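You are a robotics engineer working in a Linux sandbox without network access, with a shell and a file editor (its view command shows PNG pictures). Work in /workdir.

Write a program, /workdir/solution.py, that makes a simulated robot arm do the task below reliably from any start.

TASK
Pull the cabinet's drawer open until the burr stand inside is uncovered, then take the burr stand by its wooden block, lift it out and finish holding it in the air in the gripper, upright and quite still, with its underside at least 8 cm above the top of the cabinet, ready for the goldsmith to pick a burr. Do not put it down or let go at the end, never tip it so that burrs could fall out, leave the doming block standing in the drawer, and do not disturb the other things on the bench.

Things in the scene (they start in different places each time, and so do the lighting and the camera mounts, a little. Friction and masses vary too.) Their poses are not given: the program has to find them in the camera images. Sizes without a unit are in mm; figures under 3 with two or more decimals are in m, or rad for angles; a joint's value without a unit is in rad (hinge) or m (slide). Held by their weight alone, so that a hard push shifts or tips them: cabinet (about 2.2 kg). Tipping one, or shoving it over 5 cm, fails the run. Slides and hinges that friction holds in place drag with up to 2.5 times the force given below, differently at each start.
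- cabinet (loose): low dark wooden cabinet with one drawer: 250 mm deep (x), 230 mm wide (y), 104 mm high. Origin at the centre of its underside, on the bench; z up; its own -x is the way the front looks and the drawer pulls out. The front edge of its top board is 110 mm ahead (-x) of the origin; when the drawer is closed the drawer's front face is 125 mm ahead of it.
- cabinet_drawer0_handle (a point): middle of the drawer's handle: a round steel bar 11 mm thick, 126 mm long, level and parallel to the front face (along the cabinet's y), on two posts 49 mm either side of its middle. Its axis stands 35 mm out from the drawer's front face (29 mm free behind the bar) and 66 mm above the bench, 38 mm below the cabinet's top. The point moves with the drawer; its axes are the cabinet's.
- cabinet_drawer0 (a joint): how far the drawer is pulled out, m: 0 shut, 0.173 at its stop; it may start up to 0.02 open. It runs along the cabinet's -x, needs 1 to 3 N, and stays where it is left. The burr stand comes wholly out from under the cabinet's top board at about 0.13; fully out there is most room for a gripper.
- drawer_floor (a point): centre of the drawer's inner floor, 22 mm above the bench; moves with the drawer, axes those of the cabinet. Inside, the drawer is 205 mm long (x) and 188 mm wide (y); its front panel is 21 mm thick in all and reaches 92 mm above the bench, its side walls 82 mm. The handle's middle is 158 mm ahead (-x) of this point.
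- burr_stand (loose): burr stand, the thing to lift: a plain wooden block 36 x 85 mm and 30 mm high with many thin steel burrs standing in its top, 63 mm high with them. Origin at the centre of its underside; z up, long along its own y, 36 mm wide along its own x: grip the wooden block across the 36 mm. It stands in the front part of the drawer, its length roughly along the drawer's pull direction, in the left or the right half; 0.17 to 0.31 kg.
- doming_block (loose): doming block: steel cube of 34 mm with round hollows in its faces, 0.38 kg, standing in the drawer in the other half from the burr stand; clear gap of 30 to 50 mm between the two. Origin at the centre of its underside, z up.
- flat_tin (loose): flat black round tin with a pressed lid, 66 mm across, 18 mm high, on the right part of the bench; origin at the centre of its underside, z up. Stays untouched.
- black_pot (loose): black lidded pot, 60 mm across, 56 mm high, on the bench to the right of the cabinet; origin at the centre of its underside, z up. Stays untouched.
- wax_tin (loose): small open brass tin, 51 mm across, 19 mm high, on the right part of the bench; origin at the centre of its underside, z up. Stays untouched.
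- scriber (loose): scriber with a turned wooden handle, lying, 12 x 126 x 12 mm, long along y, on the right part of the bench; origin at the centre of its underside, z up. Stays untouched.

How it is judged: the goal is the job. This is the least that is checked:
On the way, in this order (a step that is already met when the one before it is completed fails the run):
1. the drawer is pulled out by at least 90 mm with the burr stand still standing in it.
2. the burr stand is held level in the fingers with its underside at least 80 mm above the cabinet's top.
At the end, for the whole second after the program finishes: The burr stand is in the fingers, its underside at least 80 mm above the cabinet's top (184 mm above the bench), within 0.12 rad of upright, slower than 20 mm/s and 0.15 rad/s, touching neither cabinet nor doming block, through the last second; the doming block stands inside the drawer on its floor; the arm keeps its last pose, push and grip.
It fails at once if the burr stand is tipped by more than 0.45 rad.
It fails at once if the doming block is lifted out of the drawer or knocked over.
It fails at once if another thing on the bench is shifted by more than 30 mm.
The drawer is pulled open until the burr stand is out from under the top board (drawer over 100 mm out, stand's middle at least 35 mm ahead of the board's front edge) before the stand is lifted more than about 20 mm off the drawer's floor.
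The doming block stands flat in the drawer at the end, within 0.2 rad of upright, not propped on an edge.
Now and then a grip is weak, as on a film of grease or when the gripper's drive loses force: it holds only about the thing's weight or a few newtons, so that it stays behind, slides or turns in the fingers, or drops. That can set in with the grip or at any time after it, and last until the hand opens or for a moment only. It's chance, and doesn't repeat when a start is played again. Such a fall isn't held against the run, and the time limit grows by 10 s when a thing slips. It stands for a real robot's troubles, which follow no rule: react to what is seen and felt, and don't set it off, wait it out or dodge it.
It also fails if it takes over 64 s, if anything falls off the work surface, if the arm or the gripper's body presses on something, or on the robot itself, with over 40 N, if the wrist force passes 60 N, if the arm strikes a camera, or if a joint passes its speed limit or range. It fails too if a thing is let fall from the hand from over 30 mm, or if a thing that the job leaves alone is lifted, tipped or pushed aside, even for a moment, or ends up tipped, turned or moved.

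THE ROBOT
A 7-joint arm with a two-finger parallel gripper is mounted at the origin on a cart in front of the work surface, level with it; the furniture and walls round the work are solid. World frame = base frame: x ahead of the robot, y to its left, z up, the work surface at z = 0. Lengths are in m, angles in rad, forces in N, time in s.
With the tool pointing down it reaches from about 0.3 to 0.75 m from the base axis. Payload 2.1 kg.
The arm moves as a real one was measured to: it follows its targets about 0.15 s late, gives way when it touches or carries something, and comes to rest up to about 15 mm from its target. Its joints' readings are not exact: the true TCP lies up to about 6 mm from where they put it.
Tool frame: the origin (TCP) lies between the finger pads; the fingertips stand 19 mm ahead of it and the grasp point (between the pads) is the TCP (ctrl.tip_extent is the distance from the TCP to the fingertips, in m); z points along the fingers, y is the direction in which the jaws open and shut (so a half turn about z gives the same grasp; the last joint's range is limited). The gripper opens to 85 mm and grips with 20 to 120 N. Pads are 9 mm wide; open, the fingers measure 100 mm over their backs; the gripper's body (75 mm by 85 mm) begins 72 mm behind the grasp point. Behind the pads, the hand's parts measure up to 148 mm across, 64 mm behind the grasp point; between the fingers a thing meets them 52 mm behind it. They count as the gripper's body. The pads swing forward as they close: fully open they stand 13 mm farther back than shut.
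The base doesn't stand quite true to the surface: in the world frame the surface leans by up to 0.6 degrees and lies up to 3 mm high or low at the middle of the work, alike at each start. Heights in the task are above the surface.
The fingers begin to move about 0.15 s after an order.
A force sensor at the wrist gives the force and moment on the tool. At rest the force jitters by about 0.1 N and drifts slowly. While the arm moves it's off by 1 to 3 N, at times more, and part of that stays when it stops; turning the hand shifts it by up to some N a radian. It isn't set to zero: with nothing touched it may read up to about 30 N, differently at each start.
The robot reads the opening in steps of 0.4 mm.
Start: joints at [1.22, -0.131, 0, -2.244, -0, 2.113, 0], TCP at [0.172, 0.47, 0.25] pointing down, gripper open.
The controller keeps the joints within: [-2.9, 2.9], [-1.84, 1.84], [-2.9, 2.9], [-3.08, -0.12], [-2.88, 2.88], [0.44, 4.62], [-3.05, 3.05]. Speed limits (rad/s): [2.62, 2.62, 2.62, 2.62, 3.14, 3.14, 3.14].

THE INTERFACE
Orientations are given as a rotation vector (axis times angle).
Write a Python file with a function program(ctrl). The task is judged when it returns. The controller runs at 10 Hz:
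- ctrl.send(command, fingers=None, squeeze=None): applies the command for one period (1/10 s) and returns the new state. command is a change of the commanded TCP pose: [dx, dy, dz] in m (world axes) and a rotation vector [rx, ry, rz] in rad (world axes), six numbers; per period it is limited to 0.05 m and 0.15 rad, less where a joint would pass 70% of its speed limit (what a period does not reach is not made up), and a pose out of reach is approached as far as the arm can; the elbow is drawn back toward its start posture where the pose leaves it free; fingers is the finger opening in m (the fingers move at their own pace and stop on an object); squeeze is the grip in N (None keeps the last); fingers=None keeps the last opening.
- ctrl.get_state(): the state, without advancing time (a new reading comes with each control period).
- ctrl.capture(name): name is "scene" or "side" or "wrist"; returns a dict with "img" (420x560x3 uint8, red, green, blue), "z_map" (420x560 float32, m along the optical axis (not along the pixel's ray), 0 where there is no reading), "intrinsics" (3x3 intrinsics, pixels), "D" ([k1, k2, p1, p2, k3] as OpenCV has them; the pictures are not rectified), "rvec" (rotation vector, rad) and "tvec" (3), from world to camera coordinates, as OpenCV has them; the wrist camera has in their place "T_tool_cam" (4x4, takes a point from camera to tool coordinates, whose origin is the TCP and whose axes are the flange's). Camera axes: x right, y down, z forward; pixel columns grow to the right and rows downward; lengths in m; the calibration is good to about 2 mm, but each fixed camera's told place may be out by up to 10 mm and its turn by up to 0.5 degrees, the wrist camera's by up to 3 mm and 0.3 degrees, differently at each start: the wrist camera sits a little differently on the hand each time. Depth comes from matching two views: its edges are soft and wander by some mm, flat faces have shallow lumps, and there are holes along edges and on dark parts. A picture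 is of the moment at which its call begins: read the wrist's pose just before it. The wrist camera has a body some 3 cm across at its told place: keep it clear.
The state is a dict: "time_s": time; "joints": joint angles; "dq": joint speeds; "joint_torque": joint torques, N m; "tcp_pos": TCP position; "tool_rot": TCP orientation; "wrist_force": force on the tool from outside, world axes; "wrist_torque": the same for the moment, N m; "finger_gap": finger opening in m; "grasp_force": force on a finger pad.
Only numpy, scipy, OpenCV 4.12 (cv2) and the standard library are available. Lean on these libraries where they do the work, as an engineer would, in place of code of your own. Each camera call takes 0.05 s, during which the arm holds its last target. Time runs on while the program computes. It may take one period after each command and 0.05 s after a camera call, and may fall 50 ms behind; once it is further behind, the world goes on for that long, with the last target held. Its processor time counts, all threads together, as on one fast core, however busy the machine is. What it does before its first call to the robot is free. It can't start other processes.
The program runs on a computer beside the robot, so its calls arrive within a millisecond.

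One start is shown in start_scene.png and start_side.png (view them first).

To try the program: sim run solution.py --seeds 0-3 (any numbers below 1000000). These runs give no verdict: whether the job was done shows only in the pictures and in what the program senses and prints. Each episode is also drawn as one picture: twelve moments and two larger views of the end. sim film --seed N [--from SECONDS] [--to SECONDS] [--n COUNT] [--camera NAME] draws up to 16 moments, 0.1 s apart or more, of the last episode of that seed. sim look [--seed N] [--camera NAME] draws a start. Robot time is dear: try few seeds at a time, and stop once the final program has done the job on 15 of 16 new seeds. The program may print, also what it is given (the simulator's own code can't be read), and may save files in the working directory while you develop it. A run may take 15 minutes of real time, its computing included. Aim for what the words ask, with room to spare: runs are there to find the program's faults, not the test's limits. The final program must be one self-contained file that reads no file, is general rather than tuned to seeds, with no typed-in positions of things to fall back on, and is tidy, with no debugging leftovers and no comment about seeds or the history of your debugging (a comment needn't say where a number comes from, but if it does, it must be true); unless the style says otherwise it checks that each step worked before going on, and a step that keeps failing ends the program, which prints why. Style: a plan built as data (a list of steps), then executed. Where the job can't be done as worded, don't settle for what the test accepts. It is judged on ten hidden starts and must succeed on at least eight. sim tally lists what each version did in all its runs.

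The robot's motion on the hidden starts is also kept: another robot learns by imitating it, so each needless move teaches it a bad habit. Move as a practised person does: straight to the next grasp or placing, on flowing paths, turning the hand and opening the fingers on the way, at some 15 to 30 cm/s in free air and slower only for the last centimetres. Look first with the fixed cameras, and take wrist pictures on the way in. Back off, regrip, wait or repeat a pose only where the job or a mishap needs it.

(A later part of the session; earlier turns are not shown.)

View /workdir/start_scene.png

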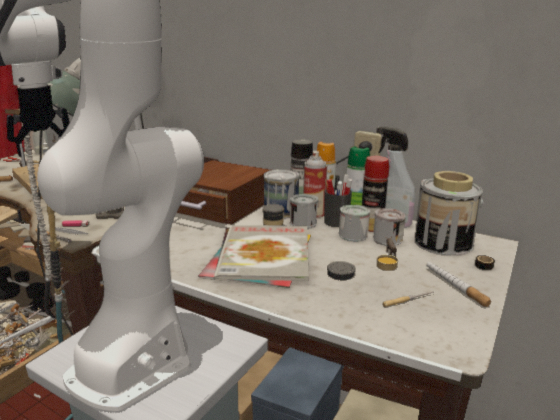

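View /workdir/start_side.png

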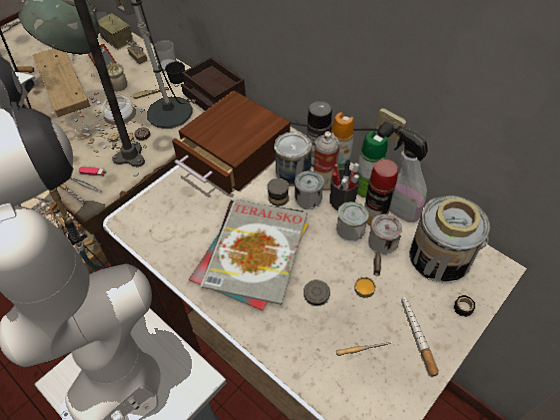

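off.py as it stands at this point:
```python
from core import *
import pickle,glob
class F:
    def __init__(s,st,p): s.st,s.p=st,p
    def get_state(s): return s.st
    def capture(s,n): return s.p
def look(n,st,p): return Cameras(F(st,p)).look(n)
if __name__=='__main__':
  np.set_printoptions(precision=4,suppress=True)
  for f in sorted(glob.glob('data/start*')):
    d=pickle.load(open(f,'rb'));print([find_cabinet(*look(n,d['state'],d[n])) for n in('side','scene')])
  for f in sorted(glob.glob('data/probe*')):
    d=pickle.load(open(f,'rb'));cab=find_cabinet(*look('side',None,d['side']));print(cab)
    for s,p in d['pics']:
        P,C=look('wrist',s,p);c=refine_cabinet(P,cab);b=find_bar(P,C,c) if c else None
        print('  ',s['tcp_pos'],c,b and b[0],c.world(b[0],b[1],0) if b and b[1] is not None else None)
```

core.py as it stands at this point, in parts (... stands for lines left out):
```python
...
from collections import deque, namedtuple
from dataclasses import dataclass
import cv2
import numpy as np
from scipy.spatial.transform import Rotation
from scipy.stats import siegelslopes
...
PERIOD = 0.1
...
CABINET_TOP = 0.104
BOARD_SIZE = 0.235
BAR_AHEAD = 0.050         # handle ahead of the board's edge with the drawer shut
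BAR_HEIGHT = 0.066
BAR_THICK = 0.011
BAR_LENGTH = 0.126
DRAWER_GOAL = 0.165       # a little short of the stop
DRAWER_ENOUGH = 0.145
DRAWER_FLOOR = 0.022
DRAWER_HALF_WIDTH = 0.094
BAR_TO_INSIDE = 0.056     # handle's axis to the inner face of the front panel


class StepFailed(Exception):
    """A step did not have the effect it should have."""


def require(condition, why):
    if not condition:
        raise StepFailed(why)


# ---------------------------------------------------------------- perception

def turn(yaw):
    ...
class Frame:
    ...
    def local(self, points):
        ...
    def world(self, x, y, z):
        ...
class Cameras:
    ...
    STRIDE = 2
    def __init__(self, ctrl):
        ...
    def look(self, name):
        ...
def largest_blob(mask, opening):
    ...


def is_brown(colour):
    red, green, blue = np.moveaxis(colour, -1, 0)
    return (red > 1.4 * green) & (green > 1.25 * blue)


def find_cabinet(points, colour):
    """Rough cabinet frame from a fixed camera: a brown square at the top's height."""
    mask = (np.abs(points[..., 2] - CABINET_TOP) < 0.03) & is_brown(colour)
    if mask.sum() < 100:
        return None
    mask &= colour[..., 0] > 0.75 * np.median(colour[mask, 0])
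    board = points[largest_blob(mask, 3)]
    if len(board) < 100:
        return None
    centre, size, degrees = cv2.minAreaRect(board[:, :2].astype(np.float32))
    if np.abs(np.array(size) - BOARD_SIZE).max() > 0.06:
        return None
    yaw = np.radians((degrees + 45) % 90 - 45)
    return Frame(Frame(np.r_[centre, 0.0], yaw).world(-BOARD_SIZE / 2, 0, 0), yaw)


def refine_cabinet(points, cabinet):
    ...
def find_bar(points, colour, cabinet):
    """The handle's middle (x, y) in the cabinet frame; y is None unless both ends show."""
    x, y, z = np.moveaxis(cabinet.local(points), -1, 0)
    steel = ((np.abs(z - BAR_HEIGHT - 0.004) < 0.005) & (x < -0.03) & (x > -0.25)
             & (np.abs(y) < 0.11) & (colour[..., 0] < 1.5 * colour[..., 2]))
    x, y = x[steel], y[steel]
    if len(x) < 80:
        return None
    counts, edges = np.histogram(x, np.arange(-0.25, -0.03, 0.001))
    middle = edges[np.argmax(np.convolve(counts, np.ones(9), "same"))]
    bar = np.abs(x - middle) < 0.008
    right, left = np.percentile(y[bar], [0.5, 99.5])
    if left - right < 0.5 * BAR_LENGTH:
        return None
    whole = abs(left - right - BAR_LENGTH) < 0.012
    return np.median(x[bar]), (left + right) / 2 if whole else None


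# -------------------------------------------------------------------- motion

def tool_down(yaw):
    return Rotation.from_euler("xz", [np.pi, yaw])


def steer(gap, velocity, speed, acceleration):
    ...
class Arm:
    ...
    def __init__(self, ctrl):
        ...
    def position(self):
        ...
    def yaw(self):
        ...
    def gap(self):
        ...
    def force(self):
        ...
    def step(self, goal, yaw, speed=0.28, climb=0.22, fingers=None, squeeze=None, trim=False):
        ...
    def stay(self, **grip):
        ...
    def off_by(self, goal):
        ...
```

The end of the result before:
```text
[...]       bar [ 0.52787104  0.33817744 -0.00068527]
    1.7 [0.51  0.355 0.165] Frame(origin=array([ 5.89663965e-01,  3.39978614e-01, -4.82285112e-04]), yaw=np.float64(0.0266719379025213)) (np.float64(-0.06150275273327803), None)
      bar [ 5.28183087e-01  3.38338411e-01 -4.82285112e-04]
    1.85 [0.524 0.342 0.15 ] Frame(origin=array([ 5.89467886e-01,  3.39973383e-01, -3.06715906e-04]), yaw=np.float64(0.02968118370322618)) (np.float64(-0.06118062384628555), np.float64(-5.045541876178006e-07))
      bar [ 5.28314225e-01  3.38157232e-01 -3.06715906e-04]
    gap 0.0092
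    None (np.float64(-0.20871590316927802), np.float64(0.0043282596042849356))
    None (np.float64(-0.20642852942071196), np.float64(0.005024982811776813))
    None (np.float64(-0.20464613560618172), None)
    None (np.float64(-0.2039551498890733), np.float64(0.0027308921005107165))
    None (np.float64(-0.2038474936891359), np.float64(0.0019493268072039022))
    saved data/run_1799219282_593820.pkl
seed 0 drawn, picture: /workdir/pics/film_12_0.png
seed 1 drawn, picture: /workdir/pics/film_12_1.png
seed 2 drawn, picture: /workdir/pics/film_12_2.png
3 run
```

```bash
cd /workdir; cat > lg.py <<'E'
import sys,pickle,numpy as np
from scipy.spatial.transform import Rotation as Rot
np.set_printoptions(precision=1,suppress=True,linewidth=200)
d=pickle.load(open(sys.argv[1],'rb'));p=np.array([171.6,468.9,249.8]);f0=d['log'][0][3]['wrist_force']
for c,f,q,s in d['log']:
    p=p+c[:3]*1000;R=Rot.from_rotvec(s['tool_rot']).as_matrix()
    print('%5.2f'%s['time_s'],s['tcp_pos']*1000,'cmd-',p-s['tcp_pos']*1000,'yaw %.3f'%np.arctan2(R[1,0],R[0,0]),'tilt',R[:2,2]*1000,'F',s['wrist_force']-f0,f,'%.1f %.1f'%(s['finger_gap']*1000,s['grasp_force']))
E
python3 lg.py data/run_1799219277_5926510.pkl
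cat > t4.py <<'E'
from off import *
rows=[]
for f in sorted(glob.glob('data/run*')):
    d=pickle.load(open(f,'rb'));pk=[d['pics'][i] for i in (8,10,14)]
    rows.append(np.hstack([p['img'][...,::-1] for n,s,p in pk]))
    P,C=look(*pk[-1]);P2,_=look(*pk[0])
    rows[-1]=np.hstack([rows[-1],cv2.resize(cv2.applyColorMap(np.clip(np.nan_to_num(P[...,2])/.11*255,0,255).astype(np.uint8),cv2.COLORMAP_TURBO),None,fx=2,fy=2)])
cv2.imwrite('pics/a.png',np.vstack(rows))
E
python3 t4.py
```

View /workdir/pics/a.png

View /workdir/pics/film_12_0.png

```text
 0.15 [171.6 468.9 249.8] cmd- [ 6.9 -2.8  0.2] yaw 1.220 tilt [-0.4 -1. ] F [0. 0. 0.] 0.032 85.4 0.0
 0.25 [173.3 468.3 249.8] cmd- [19.1 -7.9  0.2] yaw 1.237 tilt [-0.8 -0.9] F [-1.3  0.4 -0.3] 0.032 79.5 0.0
 0.35 [182.2 464.9 249.8] cmd- [ 31.  -13.1   0.2] yaw 1.296 tilt [-2.7 -0.1] F [-2.1  2.   0.6] 0.032 64.4 0.0
 0.45 [200.7 457.2 249.7] cmd- [ 38.4 -16.    0.3] yaw 1.387 tilt [-5.8  1.2] F [-2.1  0.9  0.7] 0.032 49.7 0.0
 0.55 [226.2 445.1 249.6] cmd- [ 38.8 -14.6   0.5] yaw 1.479 tilt [-8.6  2.6] F [-2.3  0.8 -1.1] 0.032 34.6 0.0
 0.65 [253.  431.2 249.9] cmd- [ 37.9 -11.4   0.3] yaw 1.553 tilt [-10.8   5.5] F [-2.5  0.8  0.2] 0.032 32.0 0.0
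 0.75 [278.3 418.9 250.9] cmd- [38.5 -9.7 -7.3] yaw 1.599 tilt [-11.2   9.8] F [-3.7 -0.9  1.3] 0.032 32.0 0.0
 0.85 [301.9 407.2 249.4] cmd- [ 40.8  -8.7 -15. ] yaw 1.622 tilt [-12.  10.] F [-2.9 -1.   1.2] 0.032 32.0 0.0
 0.95 [326.  395.9 242.5] cmd- [ 42.6  -8.  -17.9] yaw 1.638 tilt [-10.6   7.7] F [-3.8 -0.9  0.4] 0.032 32.0 0.0
 1.05 [351.7 384.4 231.8] cmd- [ 42.8  -7.2 -17.4] yaw 1.653 tilt [-6.7  3. ] F [-3.5 -0.1  0.3] 0.032 32.0 0.0
 1.15 [378.3 372.7 220.3] cmd- [ 42.1  -6.1 -16.5] yaw 1.665 tilt [-0.7 -3.8] F [-2.9 -0.2 -0.1] 0.032 32.0 0.0
 1.25 [404.7 360.9 209.6] cmd- [ 41.6  -5.  -16.9] yaw 1.675 tilt [  5.2 -10.3] F [-3.7 -0.2 -0. ] 0.032 32.0 0.0
 1.35 [430.  350.1 199.3] cmd- [ 40.6  -4.2 -17.8] yaw 1.679 tilt [  7.1 -12.5] F [-3.7  0.2 -0.9] 0.032 32.0 0.0
 1.50 [463.5 335.7 184. ] cmd- [ 26.6  -2.6 -10.8] yaw 1.680 tilt [  5.4 -14.3] F [-2.1 -0.3 -0.6] 0.032 32.0 0.0
 1.60 [478.  329.3 176. ] cmd- [ 27.3  -6.2 -14. ] yaw 1.684 tilt [  2.9 -16.7] F [-3.5  1.1 -0.1] 0.032 32.0 0.0
 1.70 [492.3 320.6 168.3] cmd- [ 24.1  -4.8 -15.4] yaw 1.685 tilt [  2.  -17.4] F [-3.5 -0.   0.1] 0.032 32.0 0.0
 1.80 [505.6 310.4 159.1] cmd- [ 17.7   0.8 -13.8] yaw 1.682 tilt [  0.4 -18.3] F [-3.3 -0.5 -0.2] 0.032 32.0 0.0
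 1.95 [518.4 301.4 146.2] cmd- [ 7.6  8.3 -7.7] yaw 1.679 tilt [ -2.2 -21. ] F [-1.9 -0.9 -0.8] 0.032 32.0 0.0
 2.05 [520.7 302.  140.9] cmd- [ 5.2  7.6 -3. ] yaw 1.681 tilt [ -3.2 -21.5] F [-2.8 -0.4 -0.6] 0.032 32.0 0.0
 2.15 [520.8 304.2 138. ] cmd- [ 5.8  7.8 -0.1] yaw 1.684 tilt [ -4.2 -20.9] F [-3.7  0.1 -1. ] 0.032 32.0 0.0
 2.25 [520.7 306.4 137.9] cmd- [ 7.1  6.9 -9. ] yaw 1.686 tilt [ -4.5 -18.1] F [-3.7  0.   0.2] 0.032 32.0 0.0
 2.35 [520.9 308.  136.4] cmd- [  8.3   6.2 -19.4] yaw 1.688 tilt [ -4.6 -15.7] F [-3.7 -0.4  0.9] 0.032 32.0 0.0
 2.50 [522.1 308.2 123. ] cmd- [  8.4   4.1 -18. ] yaw 1.688 tilt [ -6.1 -18.4] F [-3.8 -0.2 -0.1] 0.032 32.0 0.0
 2.60 [523.6 307.3 111.7] cmd- [  7.8   5.4 -18.7] yaw 1.686 tilt [ -6.8 -21.4] F [-3.7 -0.4  0. ] 0.032 32.0 0.0
 2.70 [525.2 306.3 100. ] cmd- [  6.8   6.9 -18.2] yaw 1.682 tilt [ -7.3 -22.7] F [-3.4  0.1 -0.5] 0.032 32.0 0.0
 2.80 [526.1 306.3  88.2] cmd- [  6.1   7.2 -11.4] yaw 1.681 tilt [ -7.7 -23. ] F [-2.9 -0.4 -0.9] 0.032 32.0 0.0
 2.90 [526.4 307.   78.7] cmd- [ 5.7  6.8 -1.9] yaw 1.681 tilt [ -7.7 -22.9] F [-3.1 -0.5 -0.8] 0.032 32.0 0.0
 3.00 [526.8 307.9  74.8] cmd- [5.4 5.8 1.9] yaw 1.682 tilt [ -7.2 -21.2] F [-3.5 -0.6 -0.9] 0 32.0 0.0
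 3.10 [527.9 309.1  75.7] cmd- [4.3 4.6 1. ] yaw 1.682 tilt [ -6.  -17.6] F [-3.2  0.2  0.1] 0 26.1 0.0
 3.20 [528.7 310.   76.6] cmd- [3.5 3.8 0.2] yaw 1.681 tilt [ -5.8 -14.5] F [-7.2 -2.7  2.4] 0 11.0 1.7
 3.30 [529.  310.1  76.6] cmd- [3.2 3.7 0.2] yaw 1.680 tilt [ -6.2 -12.3] F [-5.3 -1.1  2.8] 0 9.2 22.2
 3.40 [529.1 310.1  76.6] cmd- [3.  3.6 0.2] yaw 1.680 tilt [ -7.2 -10.4] F [-5.4 -2.2  3.5] 0 9.2 22.2
 3.50 [529.3 310.1  76.5] cmd- [2.9 3.6 0.2] yaw 1.679 tilt [-8.2 -8.7] F [-5.4 -2.3  4. ] 0 9.2 22.3
 3.60 [529.4 310.1  76.5] cmd- [2.8 3.6 0.2] yaw 1.678 tilt [-9. -7.] F [-5.7 -2.7  4.2] 0 9.2 22.3
 3.70 [529.5 310.2  76.5] cmd- [-4.8  2.8  0.3] yaw 1.677 tilt [-10.   -5.3] F [-5.1 -3.3  4.9] None 9.2 22.4
 3.80 [529.1 310.2  76.4] cmd- [-19.3   1.3   0.4] yaw 1.676 tilt [-10.8  -4.5] F [-0.  -3.3  3. ] None 9.2 22.2
 3.90 [525.8 310.   76.3] cmd- [-30.9  -0.    0.4] yaw 1.675 tilt [-9.8 -5.6] F [ 1.6 -4.2  5.2] None 9.2 22.4
 4.00 [515.3 310.1  76.3] cmd- [-35.4  -1.6   0.5] yaw 1.674 tilt [-11.6  -5.4] F [ 0.3 -2.9  5.7] None 9.2 22.5
 4.10 [499.7 310.   76.3] cmd- [-34.7  -3.    0.4] yaw 1.674 tilt [-16.1  -4.4] F [ 0.3 -3.6  5.4] None 9.2 22.4
 4.20 [482.8 309.2  76.4] cmd- [-32.7  -3.6   0.4] yaw 1.673 tilt [-19.7  -3.8] F [ 0.  -3.3  5.7] None 9.2 22.4
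 4.30 [466.4 307.8  76.4] cmd- [-31.3  -3.8   0.4] yaw 1.673 tilt [-21.3  -3.6] F [-0.3 -2.9  5.2] None 9.2 22.4
 4.40 [450.8 306.5  76.4] cmd- [-30.6  -4.    0.4] yaw 1.673 tilt [-21.6  -3.1] F [-1.1 -2.2  5.2] None 9.2 22.4
 4.50 [435.6 305.2  76.4] cmd- [-30.3  -4.2   0.3] yaw 1.673 tilt [-21.6  -2.8] F [-0.3 -2.3  5. ] None 9.2 22.4
 4.60 [420.5 304.   76.5] cmd- [-29.7  -4.4   0.3] yaw 1.673 tilt [-21.4  -2.7] F [-0.1 -1.7  5.3] None 9.2 22.5
 4.70 [405.5 302.7  76.5] cmd- [-24.3  -4.1   0.3] yaw 1.673 tilt [-21.3  -2.6] F [-1.1 -2.2  5.4] None 9.2 22.4
 4.80 [392.1 301.6  76.6] cmd- [-15.3  -3.4   0.2] yaw 1.673 tilt [-21.2  -2.2] F [-2.  -1.3  3.7] None 9.2 22.4
 4.90 [382.8 300.8  76.6] cmd- [-6.  -2.6  0.1] yaw 1.673 tilt [-20.4  -0.6] F [-2.3 -0.4  2.9] None 9.2 22.3
 5.00 [379.1 300.5  76.7] cmd- [-2.3 -2.3  0.1] yaw 1.672 tilt [-18.3   1.7] F [-2.5  0.4  2.2] None 9.2 22.2
 5.10 [378.9 300.4  76.6] cmd- [-2.2 -2.3  0.1] yaw 1.672 tilt [-16.9   2.8] F [-3.   0.4  3.2] None 9.2 22.3
 5.20 [378.9 300.5  76.7] cmd- [-2.2 -2.3  0.1] yaw 1.672 tilt [-16.9   2.8] F [-3.1  0.5  3.1] None 9.2 22.3
 5.30 [378.9 300.5  76.7] cmd- [-2.2 -2.3  0.1] yaw 1.672 tilt [-16.9   2.8] F [-2.8  0.5  3.1] None 9.2 22.3
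 5.40 [378.9 300.5  76.6] cmd- [-2.2 -2.3  0.1] yaw 1.672 tilt [-16.9   2.8] F [-2.9  0.4  3.2] None 9.2 22.3
 5.50 [378.9 300.5  76.7] cmd- [-2.2 -2.3  0.1] yaw 1.672 tilt [-16.9   2.8] F [-2.9  0.1  3. ] None 9.2 22.3
 5.60 [378.9 300.5  76.7] cmd- [-2.2 -2.3  0.1] yaw 1.671 tilt [-16.9   2.8] F [-2.8 -0.3  3.1] None 9.2 22.3
 5.80 [378.9 300.5  76.6] cmd- [-2.2 -2.3  0.1] yaw 1.671 tilt [-16.9   2.8] F [-2.7 -0.   3.1] 0.032 9.2 22.3
 5.90 [378.6 300.3  76.4] cmd- [-1.9 -2.1  0.3] yaw 1.671 tilt [-17.3   2.5] F [-3.  -0.4  0.8] 0.032 15.1 0.0
 6.00 [376.6 299.3  75. ] cmd- [ 0.1 -1.1  1.8] yaw 1.672 tilt [-20.5   0.1] F [-3.  -0.   0.3] 0.032 29.8 0.0
 6.10 [375.6 299.   74.4] cmd- [ 1.2 -0.8  2.4] yaw 1.672 tilt [-22.  -1.] F [-3.5  0.2  0. ] 0.032 32.0 0.0
 6.20 [375.5 299.1  74.4] cmd- [ 0.  -2.7 11.9] yaw 1.672 tilt [-22.  -1.] F [-3.4  0.1 -0.1] None 32.0 0.0
 6.30 [376.3 299.8  76.3] cmd- [-2.  -5.2 28. ] yaw 1.672 tilt [-18.9   1.7] F [-4.  -0.6 -1.2] None 32.0 0.0
 6.45 [380.2 303.2  92.2] cmd- [ -7.3 -10.6  34.1] yaw 1.673 tilt [-1.9 16.4] F [-3.4  0.3 -0.4] None 32.0 0.0
 6.55 [379.9 303.1 108.3] cmd- [ -9.5 -13.4  36. ] yaw 1.673 tilt [ 1.5 20.8] F [-4.1 -0.6 -0.8] None 32.0 0.0
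 6.70 [377.2 300.1 137.6] cmd- [ -9.1 -13.3  18.7] yaw 1.673 tilt [ 3.1 25.2] F [-2.3 -0.1  1.8] None 32.0 0.0
 6.80 [374.6 297.3 151.3] cmd- [ -8.1 -12.5  11. ] yaw 1.672 tilt [ 2.3 25.8] F [-3.7 -0.3  1. ] None 32.0 0.0
 6.95 [370.7 293.1 160.7] cmd- [-5.3 -9.7  1.6] yaw 1.672 tilt [-0.4 24.3] F [-3.7 -0.2  1.4] None 32.0 0.0
 7.05 [369.  291.3 160.9] cmd- [-3.6 -8.2  1.4] yaw 1.671 tilt [-2.  23.1] F [-3.5 -0.6  0.7] None 32.0 0.0
 7.20 [367.4 289.4 158.9] cmd- [ 5.9 -5.5  4.5] yaw 1.670 tilt [-5.6 20.1] F [-3.8  0.2 -0.4] 0.06 32.0 0.0
 7.30 [369.2 288.6 159.7] cmd- [19.  -2.6  4.4] yaw 1.645 tilt [-4.  21.2] F [-3.9 -0.  -0.7] 0.06 37.9 0.0
 7.40 [377.3 288.  163.9] cmd- [33.3  1.   0.6] yaw 1.581 tilt [ 4.5 27.3] F [-4.2 -0.   0.9] 0.06 53.0 0.0
 7.50 [394.1 289.2 169.6] cmd- [40.4  2.3 -5.5] yaw 1.482 tilt [18.4 35.8] F [-3.1  0.1  1.1] 0.06 60.0 0.0
 7.65 [426.4 291.3 171.6] cmd- [27.2  2.1 -9.3] yaw 1.323 tilt [28.1 37.7] F [-0.6 -0.5  1. ] 0.06 60.0 0.0
 7.75 [442.7 292.6 167. ] cmd- [24.8  2.2 -7. ] yaw 1.223 tilt [25.8 32.4] F [-0.5  0.1  0.6] 0.06 60.0 0.0
 7.85 [458.1 294.5 162.6] cmd- [18.5  1.1 -3.7] yaw 1.107 tilt [25.1 27.9] F [ 1.8 -0.   0.4] 0.06 60.0 0.0
 7.95 [470.7 295.9 159.4] cmd- [ 9.5  1.6 -0.5] yaw 0.983 tilt [24.2 23.2] F [ 2.1 -0.3  0.5] 0.06 60.0 0.0
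 8.10 [480.4 298.2 157.4] cmd- [-0.2  0.8  2.3] yaw 0.814 tilt [20.9 17.8] F [ 3.7 -0.7  0.4] 0.06 60.0 0.0
 8.20 [481.7 299.1 157.8] cmd- [-1.5  1.1  3.1] yaw 0.710 tilt [18.6 16. ] F [ 3.3 -1.5  0.2] 0.06 60.0 0.0
 8.30 [481.8 300.  159.2] cmd- [-0.7  1.2  2.9] yaw 0.592 tilt [17.5 15.5] F [ 4.6 -2.7  0.2] 0.06 60.0 0.0
 8.40 [481.8 301.5 160.6] cmd- [0.1 0.5 2.3] yaw 0.467 tilt [17.2 15.2] F [ 4.6 -3.2  0.7] 0.06 60.0 0.0
 8.55 [482.1 302.7 162.4] cmd- [ 0.6 -0.3  0.9] yaw 0.307 tilt [17.5 14.5] F [ 5.3 -4.  -0. ] 0.06 60.0 0.0
 8.65 [482.5 302.6 163.1] cmd- [ 0.9 -0.   0.3] yaw 0.230 tilt [17.5 14. ] F [ 5.6 -5.5 -0.3] 0.06 60.0 0.0
 8.75 [483.1 302.3 163.5] cmd- [ 1.   0.4 -0.3] yaw 0.167 tilt [17.7 13.8] F [ 6.2 -5.   0.1] 0.06 60.0 0.0
 8.85 [483.5 302.4 163.6] cmd- [ 1.   0.6 -0.7] yaw 0.133 tilt [17.7 13.7] F [ 5.7 -5.2 -0.2] 0.06 60.0 0.0
 9.00 [484.1 302.7 163.2] cmd- [ 0.8  0.5 -0.5] yaw 0.113 tilt [17.6 13.3] F [ 5.8 -5.7  0.3] 0.06 60.0 0.0
 9.10 [484.4 302.9 162.8] cmd- [ 0.7  0.4 -0.3] yaw 0.106 tilt [17.4 13. ] F [ 5.7 -5.6  0.1] 0.06 60.0 0.0
 9.20 [484.7 303.1 162.5] cmd- [ 0.5  0.4 -0.1] yaw 0.101 tilt [17.3 12.8] F [ 5.9 -5.8  0. ] 0.06 60.0 0.0
 9.30 [485.  303.2 162.4] cmd- [ 0.4  0.3 -0. ] yaw 0.097 tilt [17.4 12.7] F [ 5.9 -5.7  0.3] 0.06 60.0 0.0
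```

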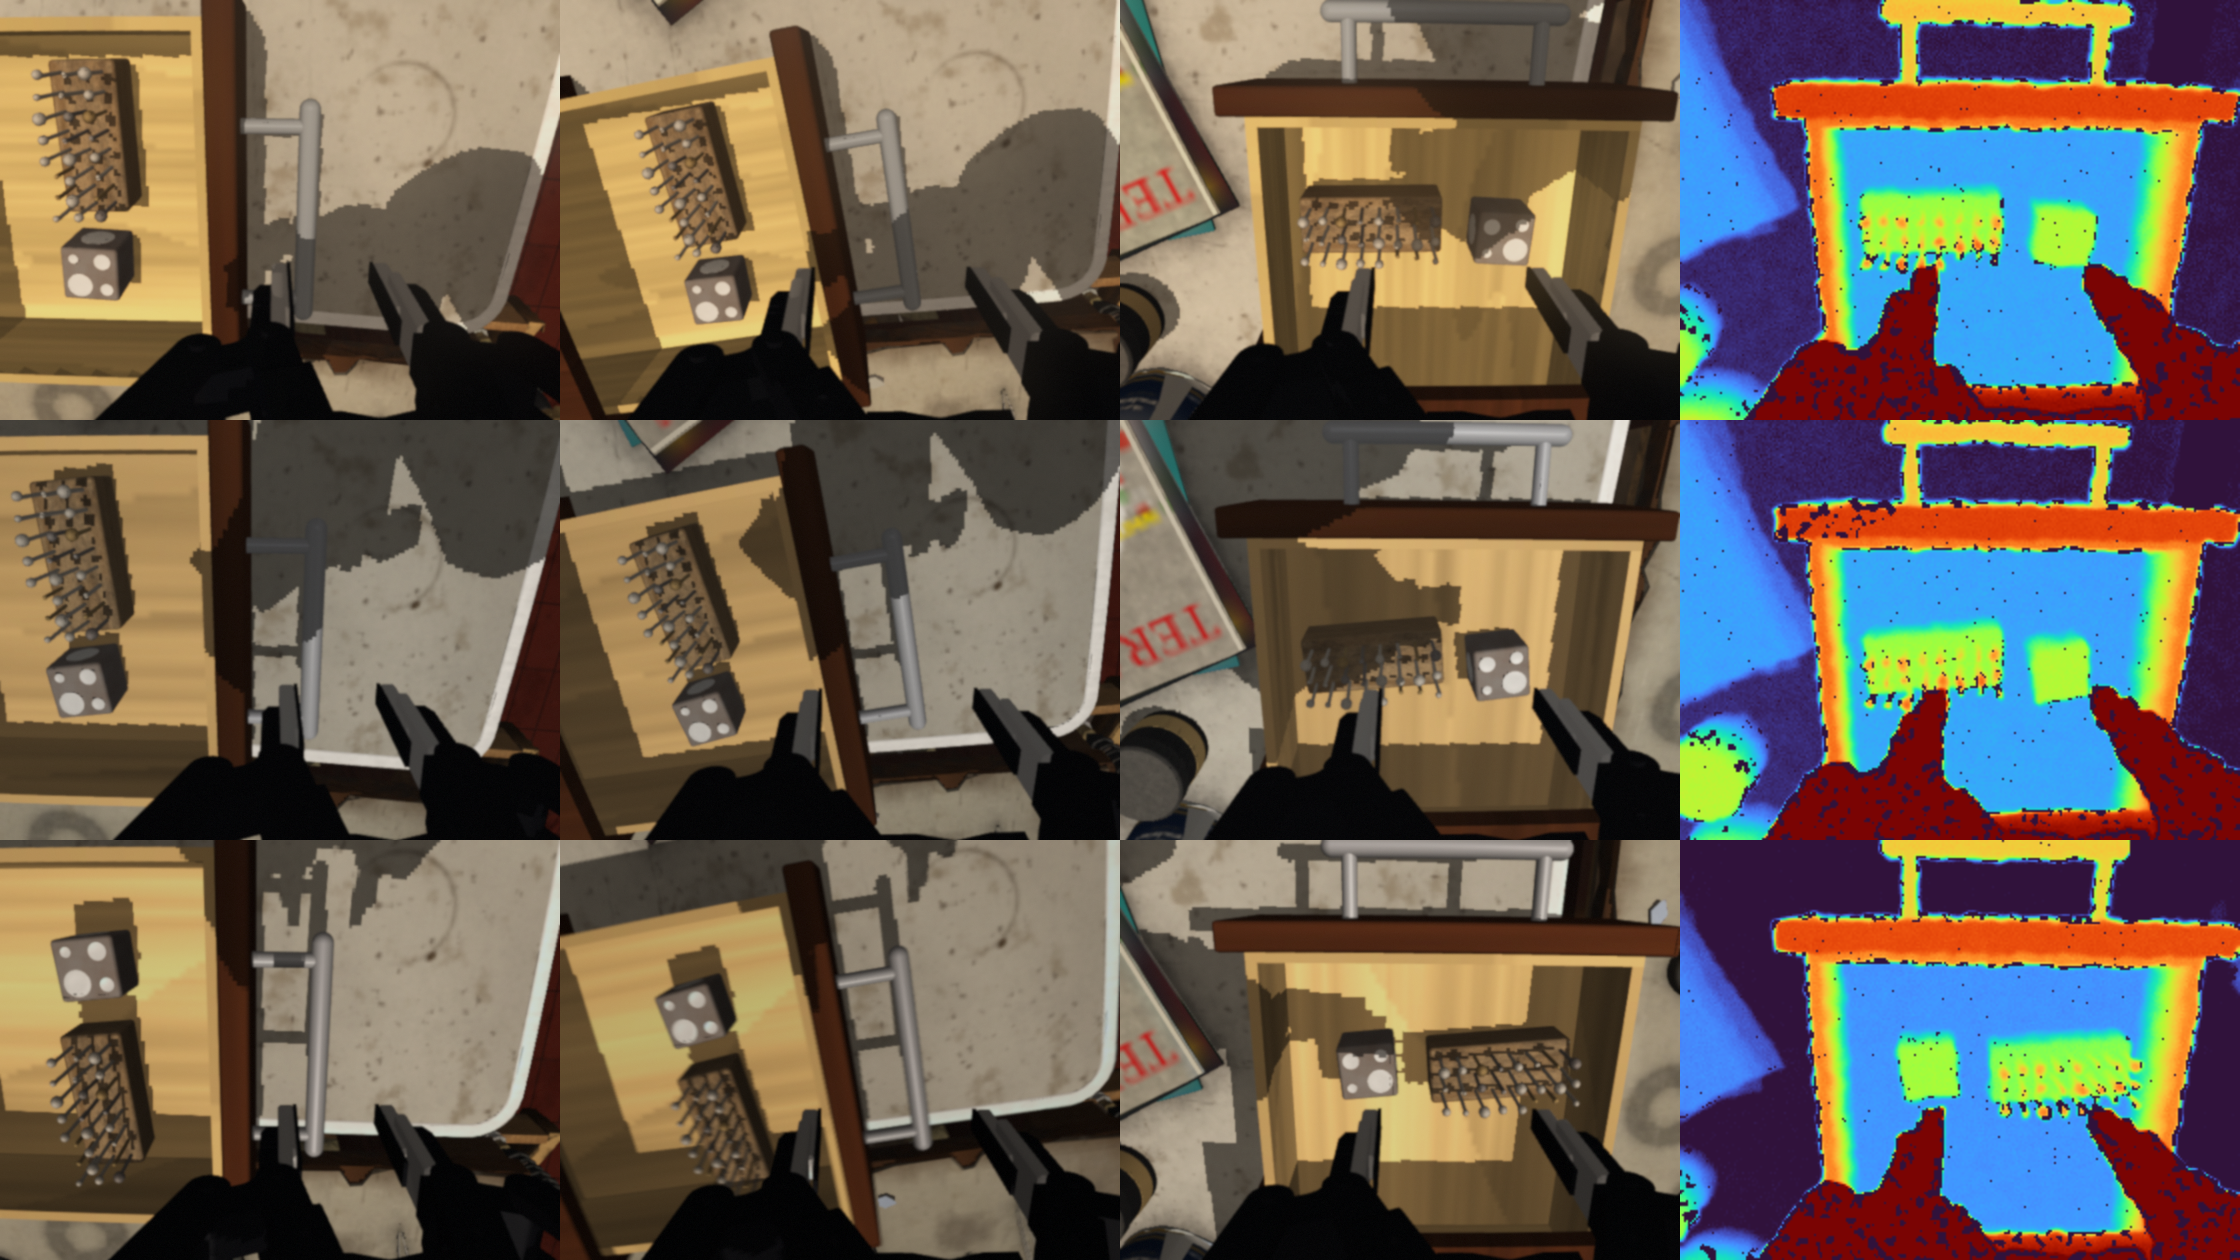

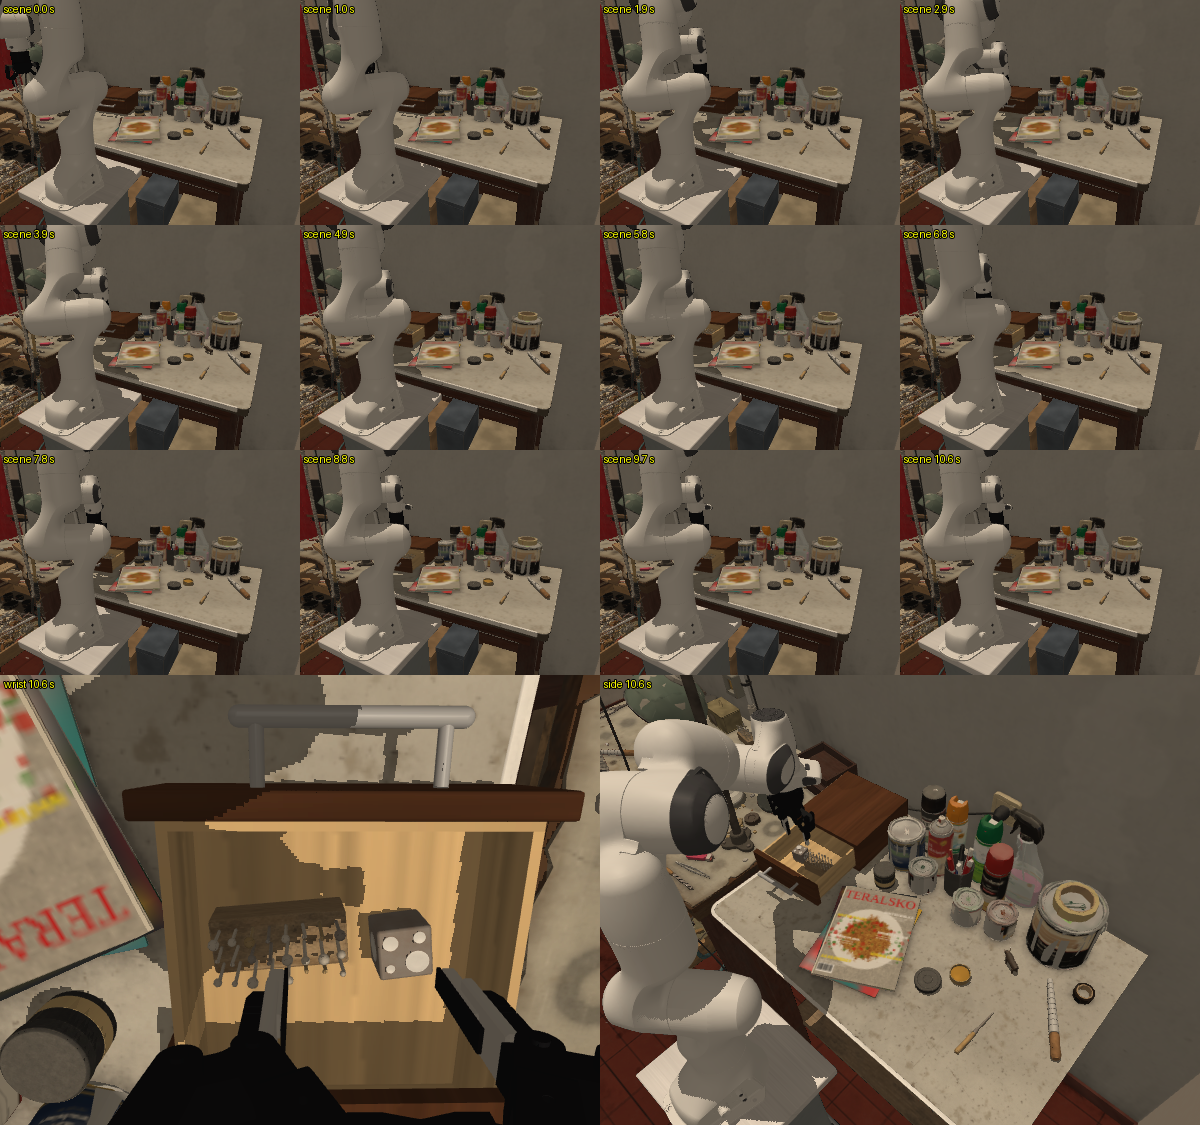

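```bash
cd /workdir; cat > t5.py <<'E'
from off import *
rows=[]
for f in sorted(glob.glob('data/run*')):
    d=pickle.load(open(f,'rb'));cab=Frame(d['extra']['origin'],d['extra']['yaw']);r=[]
    for n,s,p in [d['pics'][i] for i in (7,8,10,11,14)]:
        Cameras.STRIDE=1;P,C=look('wrist',s,p);Cameras.STRIDE=2
        L=cab.local(P);m=(L[...,2]<.11)&(L[...,2]>.0);q=L[m];o=np.argsort(q[:,2]);q=q[o];col=C[m][o]
        im=np.zeros((2,260,340,3),np.uint8)
        i=((-0.0-q[:,0])/.0007).astype(int);j=((.12-q[:,1])/.0007).astype(int);k=(i>=0)&(i<260)&(j>=0)&(j<340)
        im[0,i[k],j[k]]=cv2.applyColorMap(np.clip((q[k,2]-.015)/.08*255,0,255).astype(np.uint8)[:,None],cv2.COLORMAP_TURBO)[:,0]
        k&=abs(q[:,2]-.052)<.004
        im[1,i[k],j[k]]=np.clip(col[k,::-1]*1.6,0,255)
        r.append(np.vstack(im))
    rows.append(np.hstack(r))
cv2.imwrite('pics/a.png',np.vstack(rows))
E
python3 t5.py
```

View /workdir/pics/a.png

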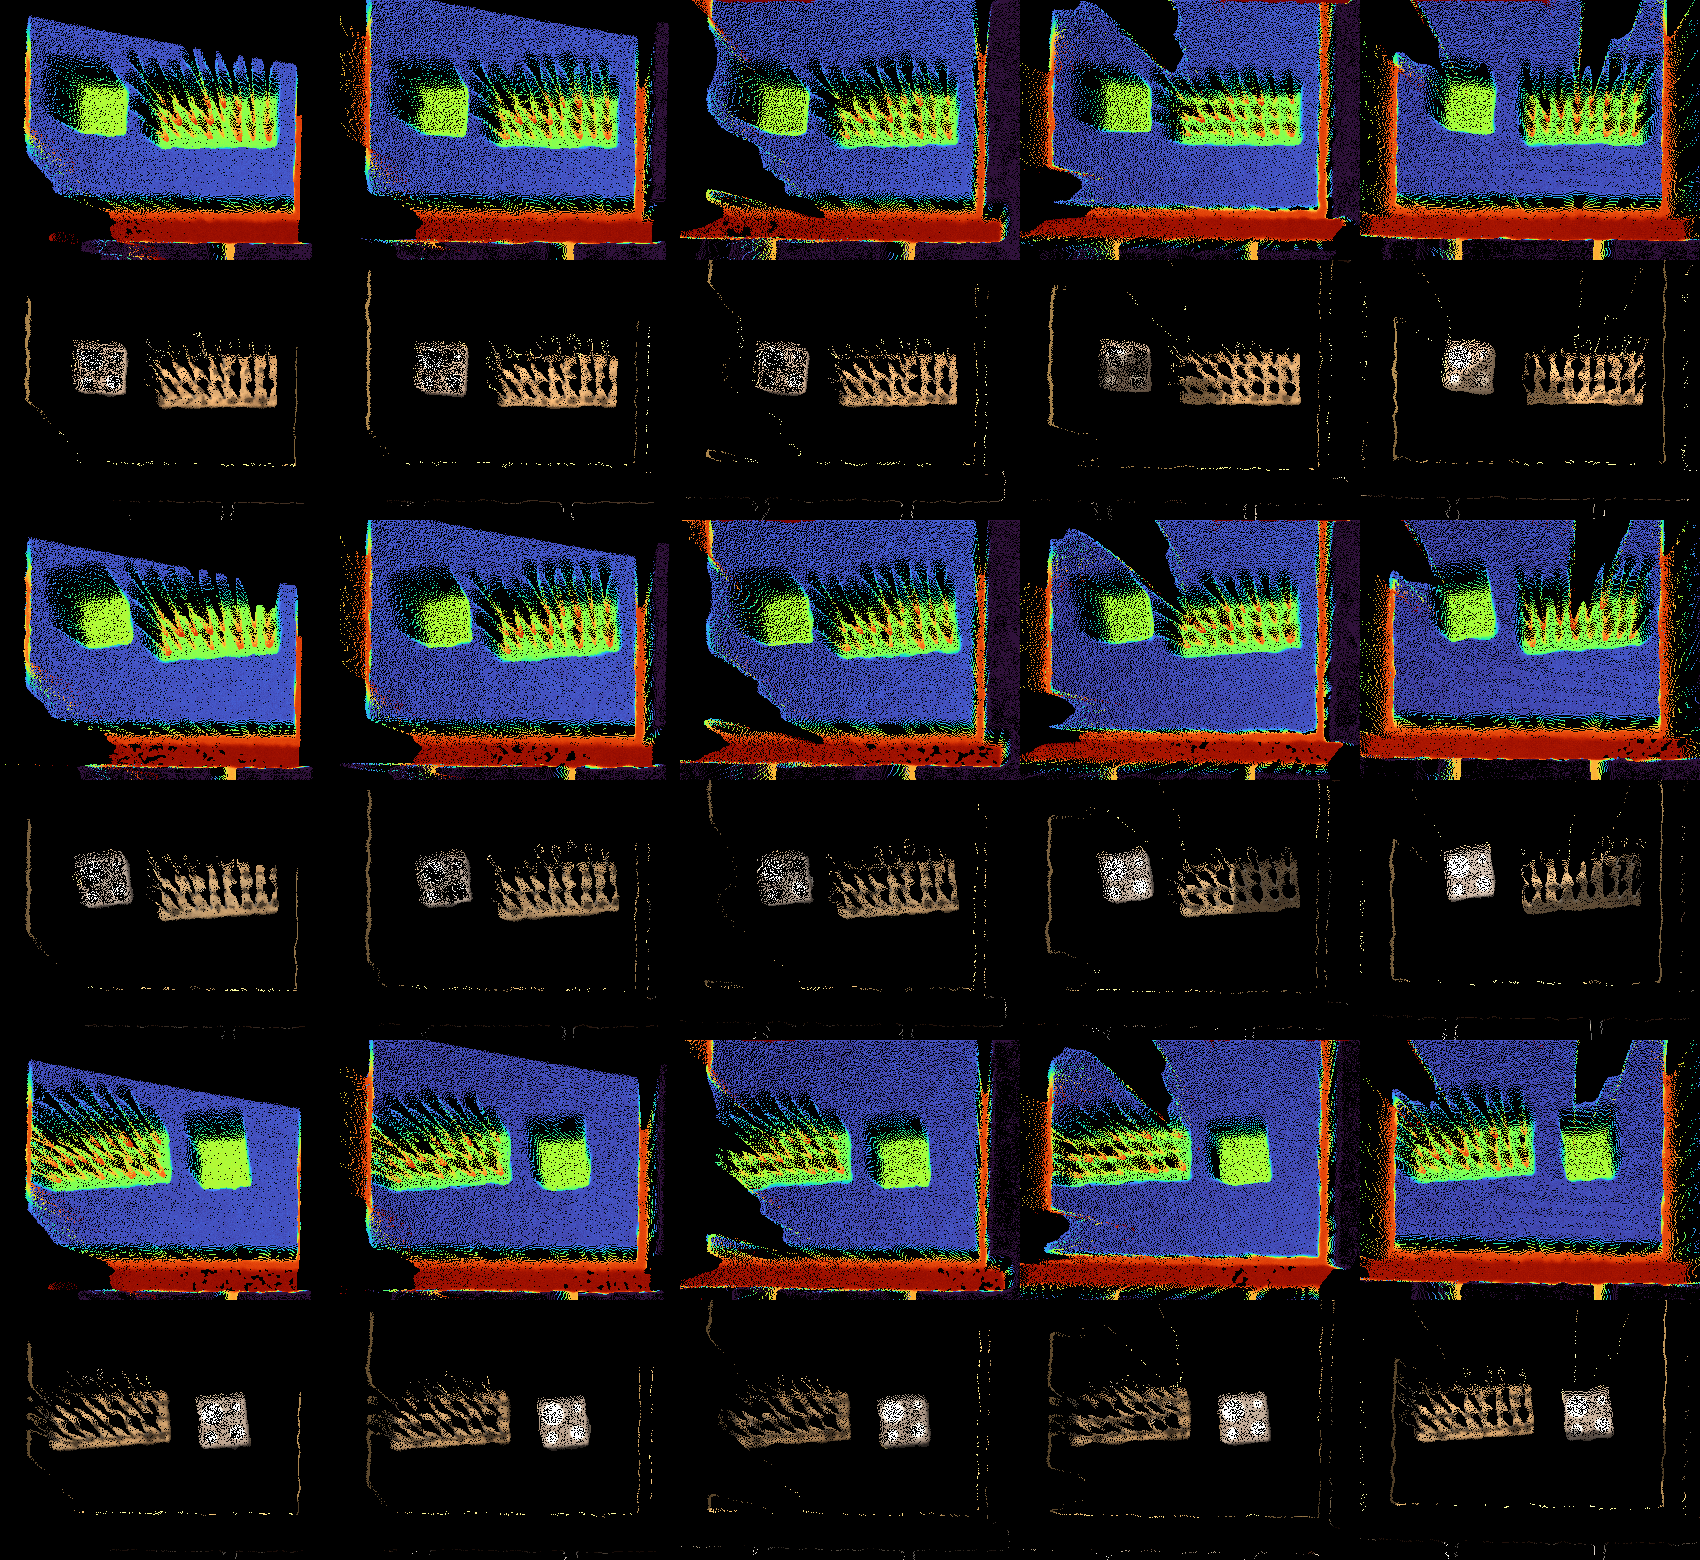

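```bash
cd /workdir; python3 - <<'E'
s=open('core.py').read()
s=s.replace('''BAR_TO_INSIDE = 0.056     # handle's axis to the inner face of the front panel
''','''BAR_TO_INSIDE = 0.056     # handle's axis to the inner face of the front panel

# Burr stand, in m.
BLOCK_WIDTH = 0.036
BLOCK_LENGTH = 0.085
BLOCK_HEIGHT = 0.030
STAND_HEIGHT = 0.063
''')
s=s.replace("& (colour[..., 0] < 1.5 * colour[..., 2]))","& ~is_wood(colour))")
s=s.replace('''def find_cabinet(''','''def is_wood(colour):
    return colour[..., 0] > 1.5 * colour[..., 2]


def find_cabinet(''')
s=s.replace('''# -------------------------------------------------------------------- motion''','''def fit_block(top, floor):
    """Centre, heading of the long side and filled share of the block's outline.

    The outline is laid where it covers most of the top face and least of the floor.
    """
    size, middle = 240, np.median(top, axis=0)

    def raster(xy, closing):
        cells = np.round((xy - middle) * 1000).astype(int) + size // 2
        cells = cells[((cells >= 0) & (cells < size)).all(axis=1)]
        image = np.zeros((size, size), np.float32)
        image[cells[:, 1], cells[:, 0]] = 1
        image = cv2.morphologyEx(image, cv2.MORPH_CLOSE, np.ones((closing, closing)))
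        return cv2.morphologyEx(image, cv2.MORPH_OPEN, np.ones((3, 3)))

    evidence = cv2.GaussianBlur(raster(top, 3) - raster(floor, 3), None, 1.5)
    outline = round(BLOCK_LENGTH * 1000), round(BLOCK_WIDTH * 1000) + 1

    def place(degrees):
        warp = cv2.getRotationMatrix2D((size // 2, size // 2), degrees, 1)
        cover = cv2.blur(cv2.warpAffine(evidence, warp, (size, size)), outline)
        _, share, _, cell = cv2.minMaxLoc(cover)
        return share, degrees, tuple(cv2.invertAffineTransform(warp) @ [*cell, 1])

    rough = max(map(place, np.arange(0.0, 180.0, 10.0)))[1]
    share, degrees, cell = max(map(place, rough + np.arange(-8.0, 8.5, 1.0)))
    return middle + (np.array(cell) - size // 2) / 1000, np.radians(degrees), share


def find_stand(points, colour, cabinet, bar_x):
    """Frame of the upright stand in the drawer: origin on its underside, x along its length."""
    local = cabinet.local(points)
    x, y, z = np.moveaxis(local, -1, 0)
    inside = (x > bar_x + BAR_TO_INSIDE + 0.003) & (x < 0) & (np.abs(y) < DRAWER_HALF_WIDTH - 0.003)
    floor = inside & (np.abs(z - DRAWER_FLOOR) < 0.008)
    if floor.sum() < 500:
        return None
    level = np.median(z[floor])
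    top = inside & (np.abs(z - level - BLOCK_HEIGHT - 0.001) < 0.005) & is_wood(colour)
    if top.sum() < 200:
        return None
    centre, heading, share = fit_block(local[top, :2], local[floor, :2])
    stand = Frame(cabinet.world(*centre, level), cabinet.yaw + heading)
    x, y, z = np.moveaxis(stand.local(points[inside]), -1, 0)
    burrs = ((np.abs(x) < BLOCK_LENGTH / 2) & (np.abs(y) < BLOCK_WIDTH / 2)
             & (z > BLOCK_HEIGHT + 0.015) & (z < STAND_HEIGHT + 0.005))
    print('      share',share,burrs.sum())
    return stand if share > 0.3 and burrs.sum() > 20 else None


# -------------------------------------------------------------------- motion''')
open('core.py','w').write(s)
E
cat > t6.py <<'E'
from off import *
import time
np.set_printoptions(precision=4,suppress=True)
for f in sorted(glob.glob('data/run*')):
    d=pickle.load(open(f,'rb'));cab=Frame(d['extra']['origin'],d['extra']['yaw']);print(f)
    for n,s,p in [d['pics'][i] for i in (4,6,7,8,9,10,11,12,14)]:
        P,C=look('wrist',s,p);t=time.process_time();b=find_bar(P,C,cab);st=find_stand(P,C,cab,b[0] if b else -.205)
        print(s['tcp_pos'],b and round(b[0],4),st and (cab.local(st.origin),round(st.yaw-cab.yaw,3)),round(time.process_time()-t,3))
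for i in (8,14):
    n,s,p=d['pics'][i];Cameras.STRIDE=1;P,C=look(n,s,p)
    L=(P-s['tcp_pos'])@Rotation.from_rotvec(s['tool_rot']).as_matrix();m=(L[...,2]<.025)&(C.max(-1)<110)
    print(s['finger_gap'],[(z,(np.percentile(L[m&(abs(L[...,2]*1000-z)<2.5),1],[1,99])*1000).round().tolist()) for z in range(15,-75,-8) if (m&(abs(L[...,2]*1000-z)<2.5)).sum()>20])
E
python3 t6.py
```

```text
data/run_1799219277_1756507.pkl
      share 0.5607715249061584 421
[0.3874 0.3166 0.0762] -0.2042 (array([-0.0842, -0.0307,  0.022 ]), np.float64(1.571)) 0.039
      share 0.4962592124938965 351
[0.3848 0.3157 0.0759] -0.2034 (array([-0.0841, -0.031 ,  0.0223]), np.float64(1.571)) 0.035
      share 0.6637822389602661 510
[0.3885 0.3193 0.1082] -0.2031 (array([-0.0839, -0.0318,  0.0224]), np.float64(1.571)) 0.035
      share 0.6405922770500183 312
[0.3827 0.3132 0.1509] -0.2032 (array([-0.0835, -0.0319,  0.0224]), np.float64(1.571)) 0.034
      share 0.5898065567016602 301
[0.3767 0.3068 0.1603] -0.2041 (array([-0.0836, -0.0318,  0.0225]), np.float64(1.571)) 0.033
      share 0.5913637280464172 205
[0.402  0.305  0.1691] -0.2024 (array([-0.0827, -0.0317,  0.0226]), np.float64(1.588)) 0.034
      share 0.6506246328353882 215
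[0.4788 0.3113 0.159 ] -0.201 (array([-0.0825, -0.0336,  0.0221]), np.float64(1.571)) 0.035
      share 0.5937082767486572 247
[0.4896 0.3174 0.1605] -0.2008 (array([-0.0816, -0.0366,  0.022 ]), np.float64(1.571)) 0.034
      share 0.5621277689933777 238
[0.4933 0.3192 0.1618] -0.2017 (array([-0.0818, -0.0379,  0.0219]), np.float64(1.571)) 0.034
data/run_1799219277_5926510.pkl
      share 0.426276832818985 132
[0.3789 0.3005 0.0767] -0.2073 (array([-0.0775, -0.0316,  0.022 ]), np.float64(1.641)) 0.035
      share 0.3624814748764038 92
[0.3763 0.2998 0.0763] -0.2068 (array([-0.0773, -0.0316,  0.0223]), np.float64(1.641)) 0.033
      share 0.6038330793380737 465
[0.3799 0.3031 0.1083] -0.2064 (array([-0.0766, -0.0323,  0.0223]), np.float64(1.641)) 0.034
      share 0.5701061487197876 341
[0.3746 0.2973 0.1513] -0.2064 (array([-0.0763, -0.0319,  0.0223]), np.float64(1.641)) 0.035
      share 0.5593549609184265 274
[0.369  0.2913 0.1609] -0.2069 (array([-0.0769, -0.0326,  0.0225]), np.float64(1.658)) 0.034
      share 0.5076561570167542 224
[0.3941 0.2892 0.1696] -0.2053 (array([-0.0759, -0.0316,  0.0224]), np.float64(1.641)) 0.034
      share 0.5458816885948181 253
[0.4707 0.2959 0.1594] -0.2032 (array([-0.074 , -0.0327,  0.0217]), np.float64(1.641)) 0.034
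      share 0.5068203210830688 240
[0.4818 0.3015 0.1606] -0.2018 (array([-0.073 , -0.0333,  0.0216]), np.float64(1.658)) 0.034
      share 0.4546457529067993 221
[0.485  0.3032 0.1624] -0.2019 (array([-0.0714, -0.0352,  0.0215]), np.float64(1.658)) 0.034
data/run_1799219282_593820.pkl
      share 0.5594717860221863 403
[0.3803 0.3415 0.0745] -0.2104 (array([-0.0846,  0.044 ,  0.0218]), np.float64(1.641)) 0.035
      share 0.5298740863800049 371
[0.3787 0.3404 0.074 ] -0.21 (array([-0.0839,  0.0449,  0.0221]), np.float64(1.658)) 0.034
      share 0.5703297257423401 458
[0.3832 0.3451 0.1055] -0.2095 (array([-0.0841,  0.0444,  0.0219]), np.float64(1.641)) 0.02
      share 0.5126450657844543 281
[0.3784 0.3401 0.1485] -0.2098 (array([-0.0838,  0.0441,  0.0215]), np.float64(1.641)) 0.019
      share 0.47378575801849365 218
[0.3735 0.3336 0.1577] -0.2104 (array([-0.083 ,  0.0443,  0.0215]), np.float64(1.641)) 0.02
      share 0.5001870393753052 152
[0.3991 0.3286 0.1661] -0.2087 (array([-0.0831,  0.0437,  0.0215]), np.float64(1.658)) 0.019
      share 0.4976218640804291 218
[0.4759 0.3338 0.1575] -0.2064 (array([-0.0806,  0.0438,  0.0215]), np.float64(1.623)) 0.019
      share 0.5235351920127869 207
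[0.4878 0.3373 0.1573] -0.2046 (array([-0.0793,  0.0427,  0.0214]), np.float64(1.641)) 0.021
      share 0.5730719566345215 225
[0.4894 0.3366 0.16  ] -0.2038 (array([-0.078 ,  0.041 ,  0.0214]), np.float64(1.641)) 0.019
0.032016 [(15, [-48.0, 46.0]), (7, [-44.0, 36.0]), (-1, [-45.0, 31.0]), (-9, [-40.0, 31.0]), (-17, [-50.0, 34.0]), (-25, [-32.0, 32.0]), (-33, [-62.0, 58.0]), (-41, [-56.0, 48.0]), (-49, [-50.0, 49.0]), (-57, [-47.0, 51.0]), (-65, [-43.0, 55.0]), (-73, [-26.0, 56.0])]
0.059984 [(15, [-66.0, 72.0]), (7, [-55.0, 47.0]), (-1, [-58.0, 52.0]), (-9, [-53.0, 48.0]), (-17, [-50.0, 44.0]), (-25, [-53.0, 49.0]), (-33, [-54.0, 59.0]), (-41, [-55.0, 63.0]), (-49, [-52.0, 61.0]), (-57, [-50.0, 60.0]), (-65, [-41.0, 63.0]), (-73, [-34.0, 62.0])]
```

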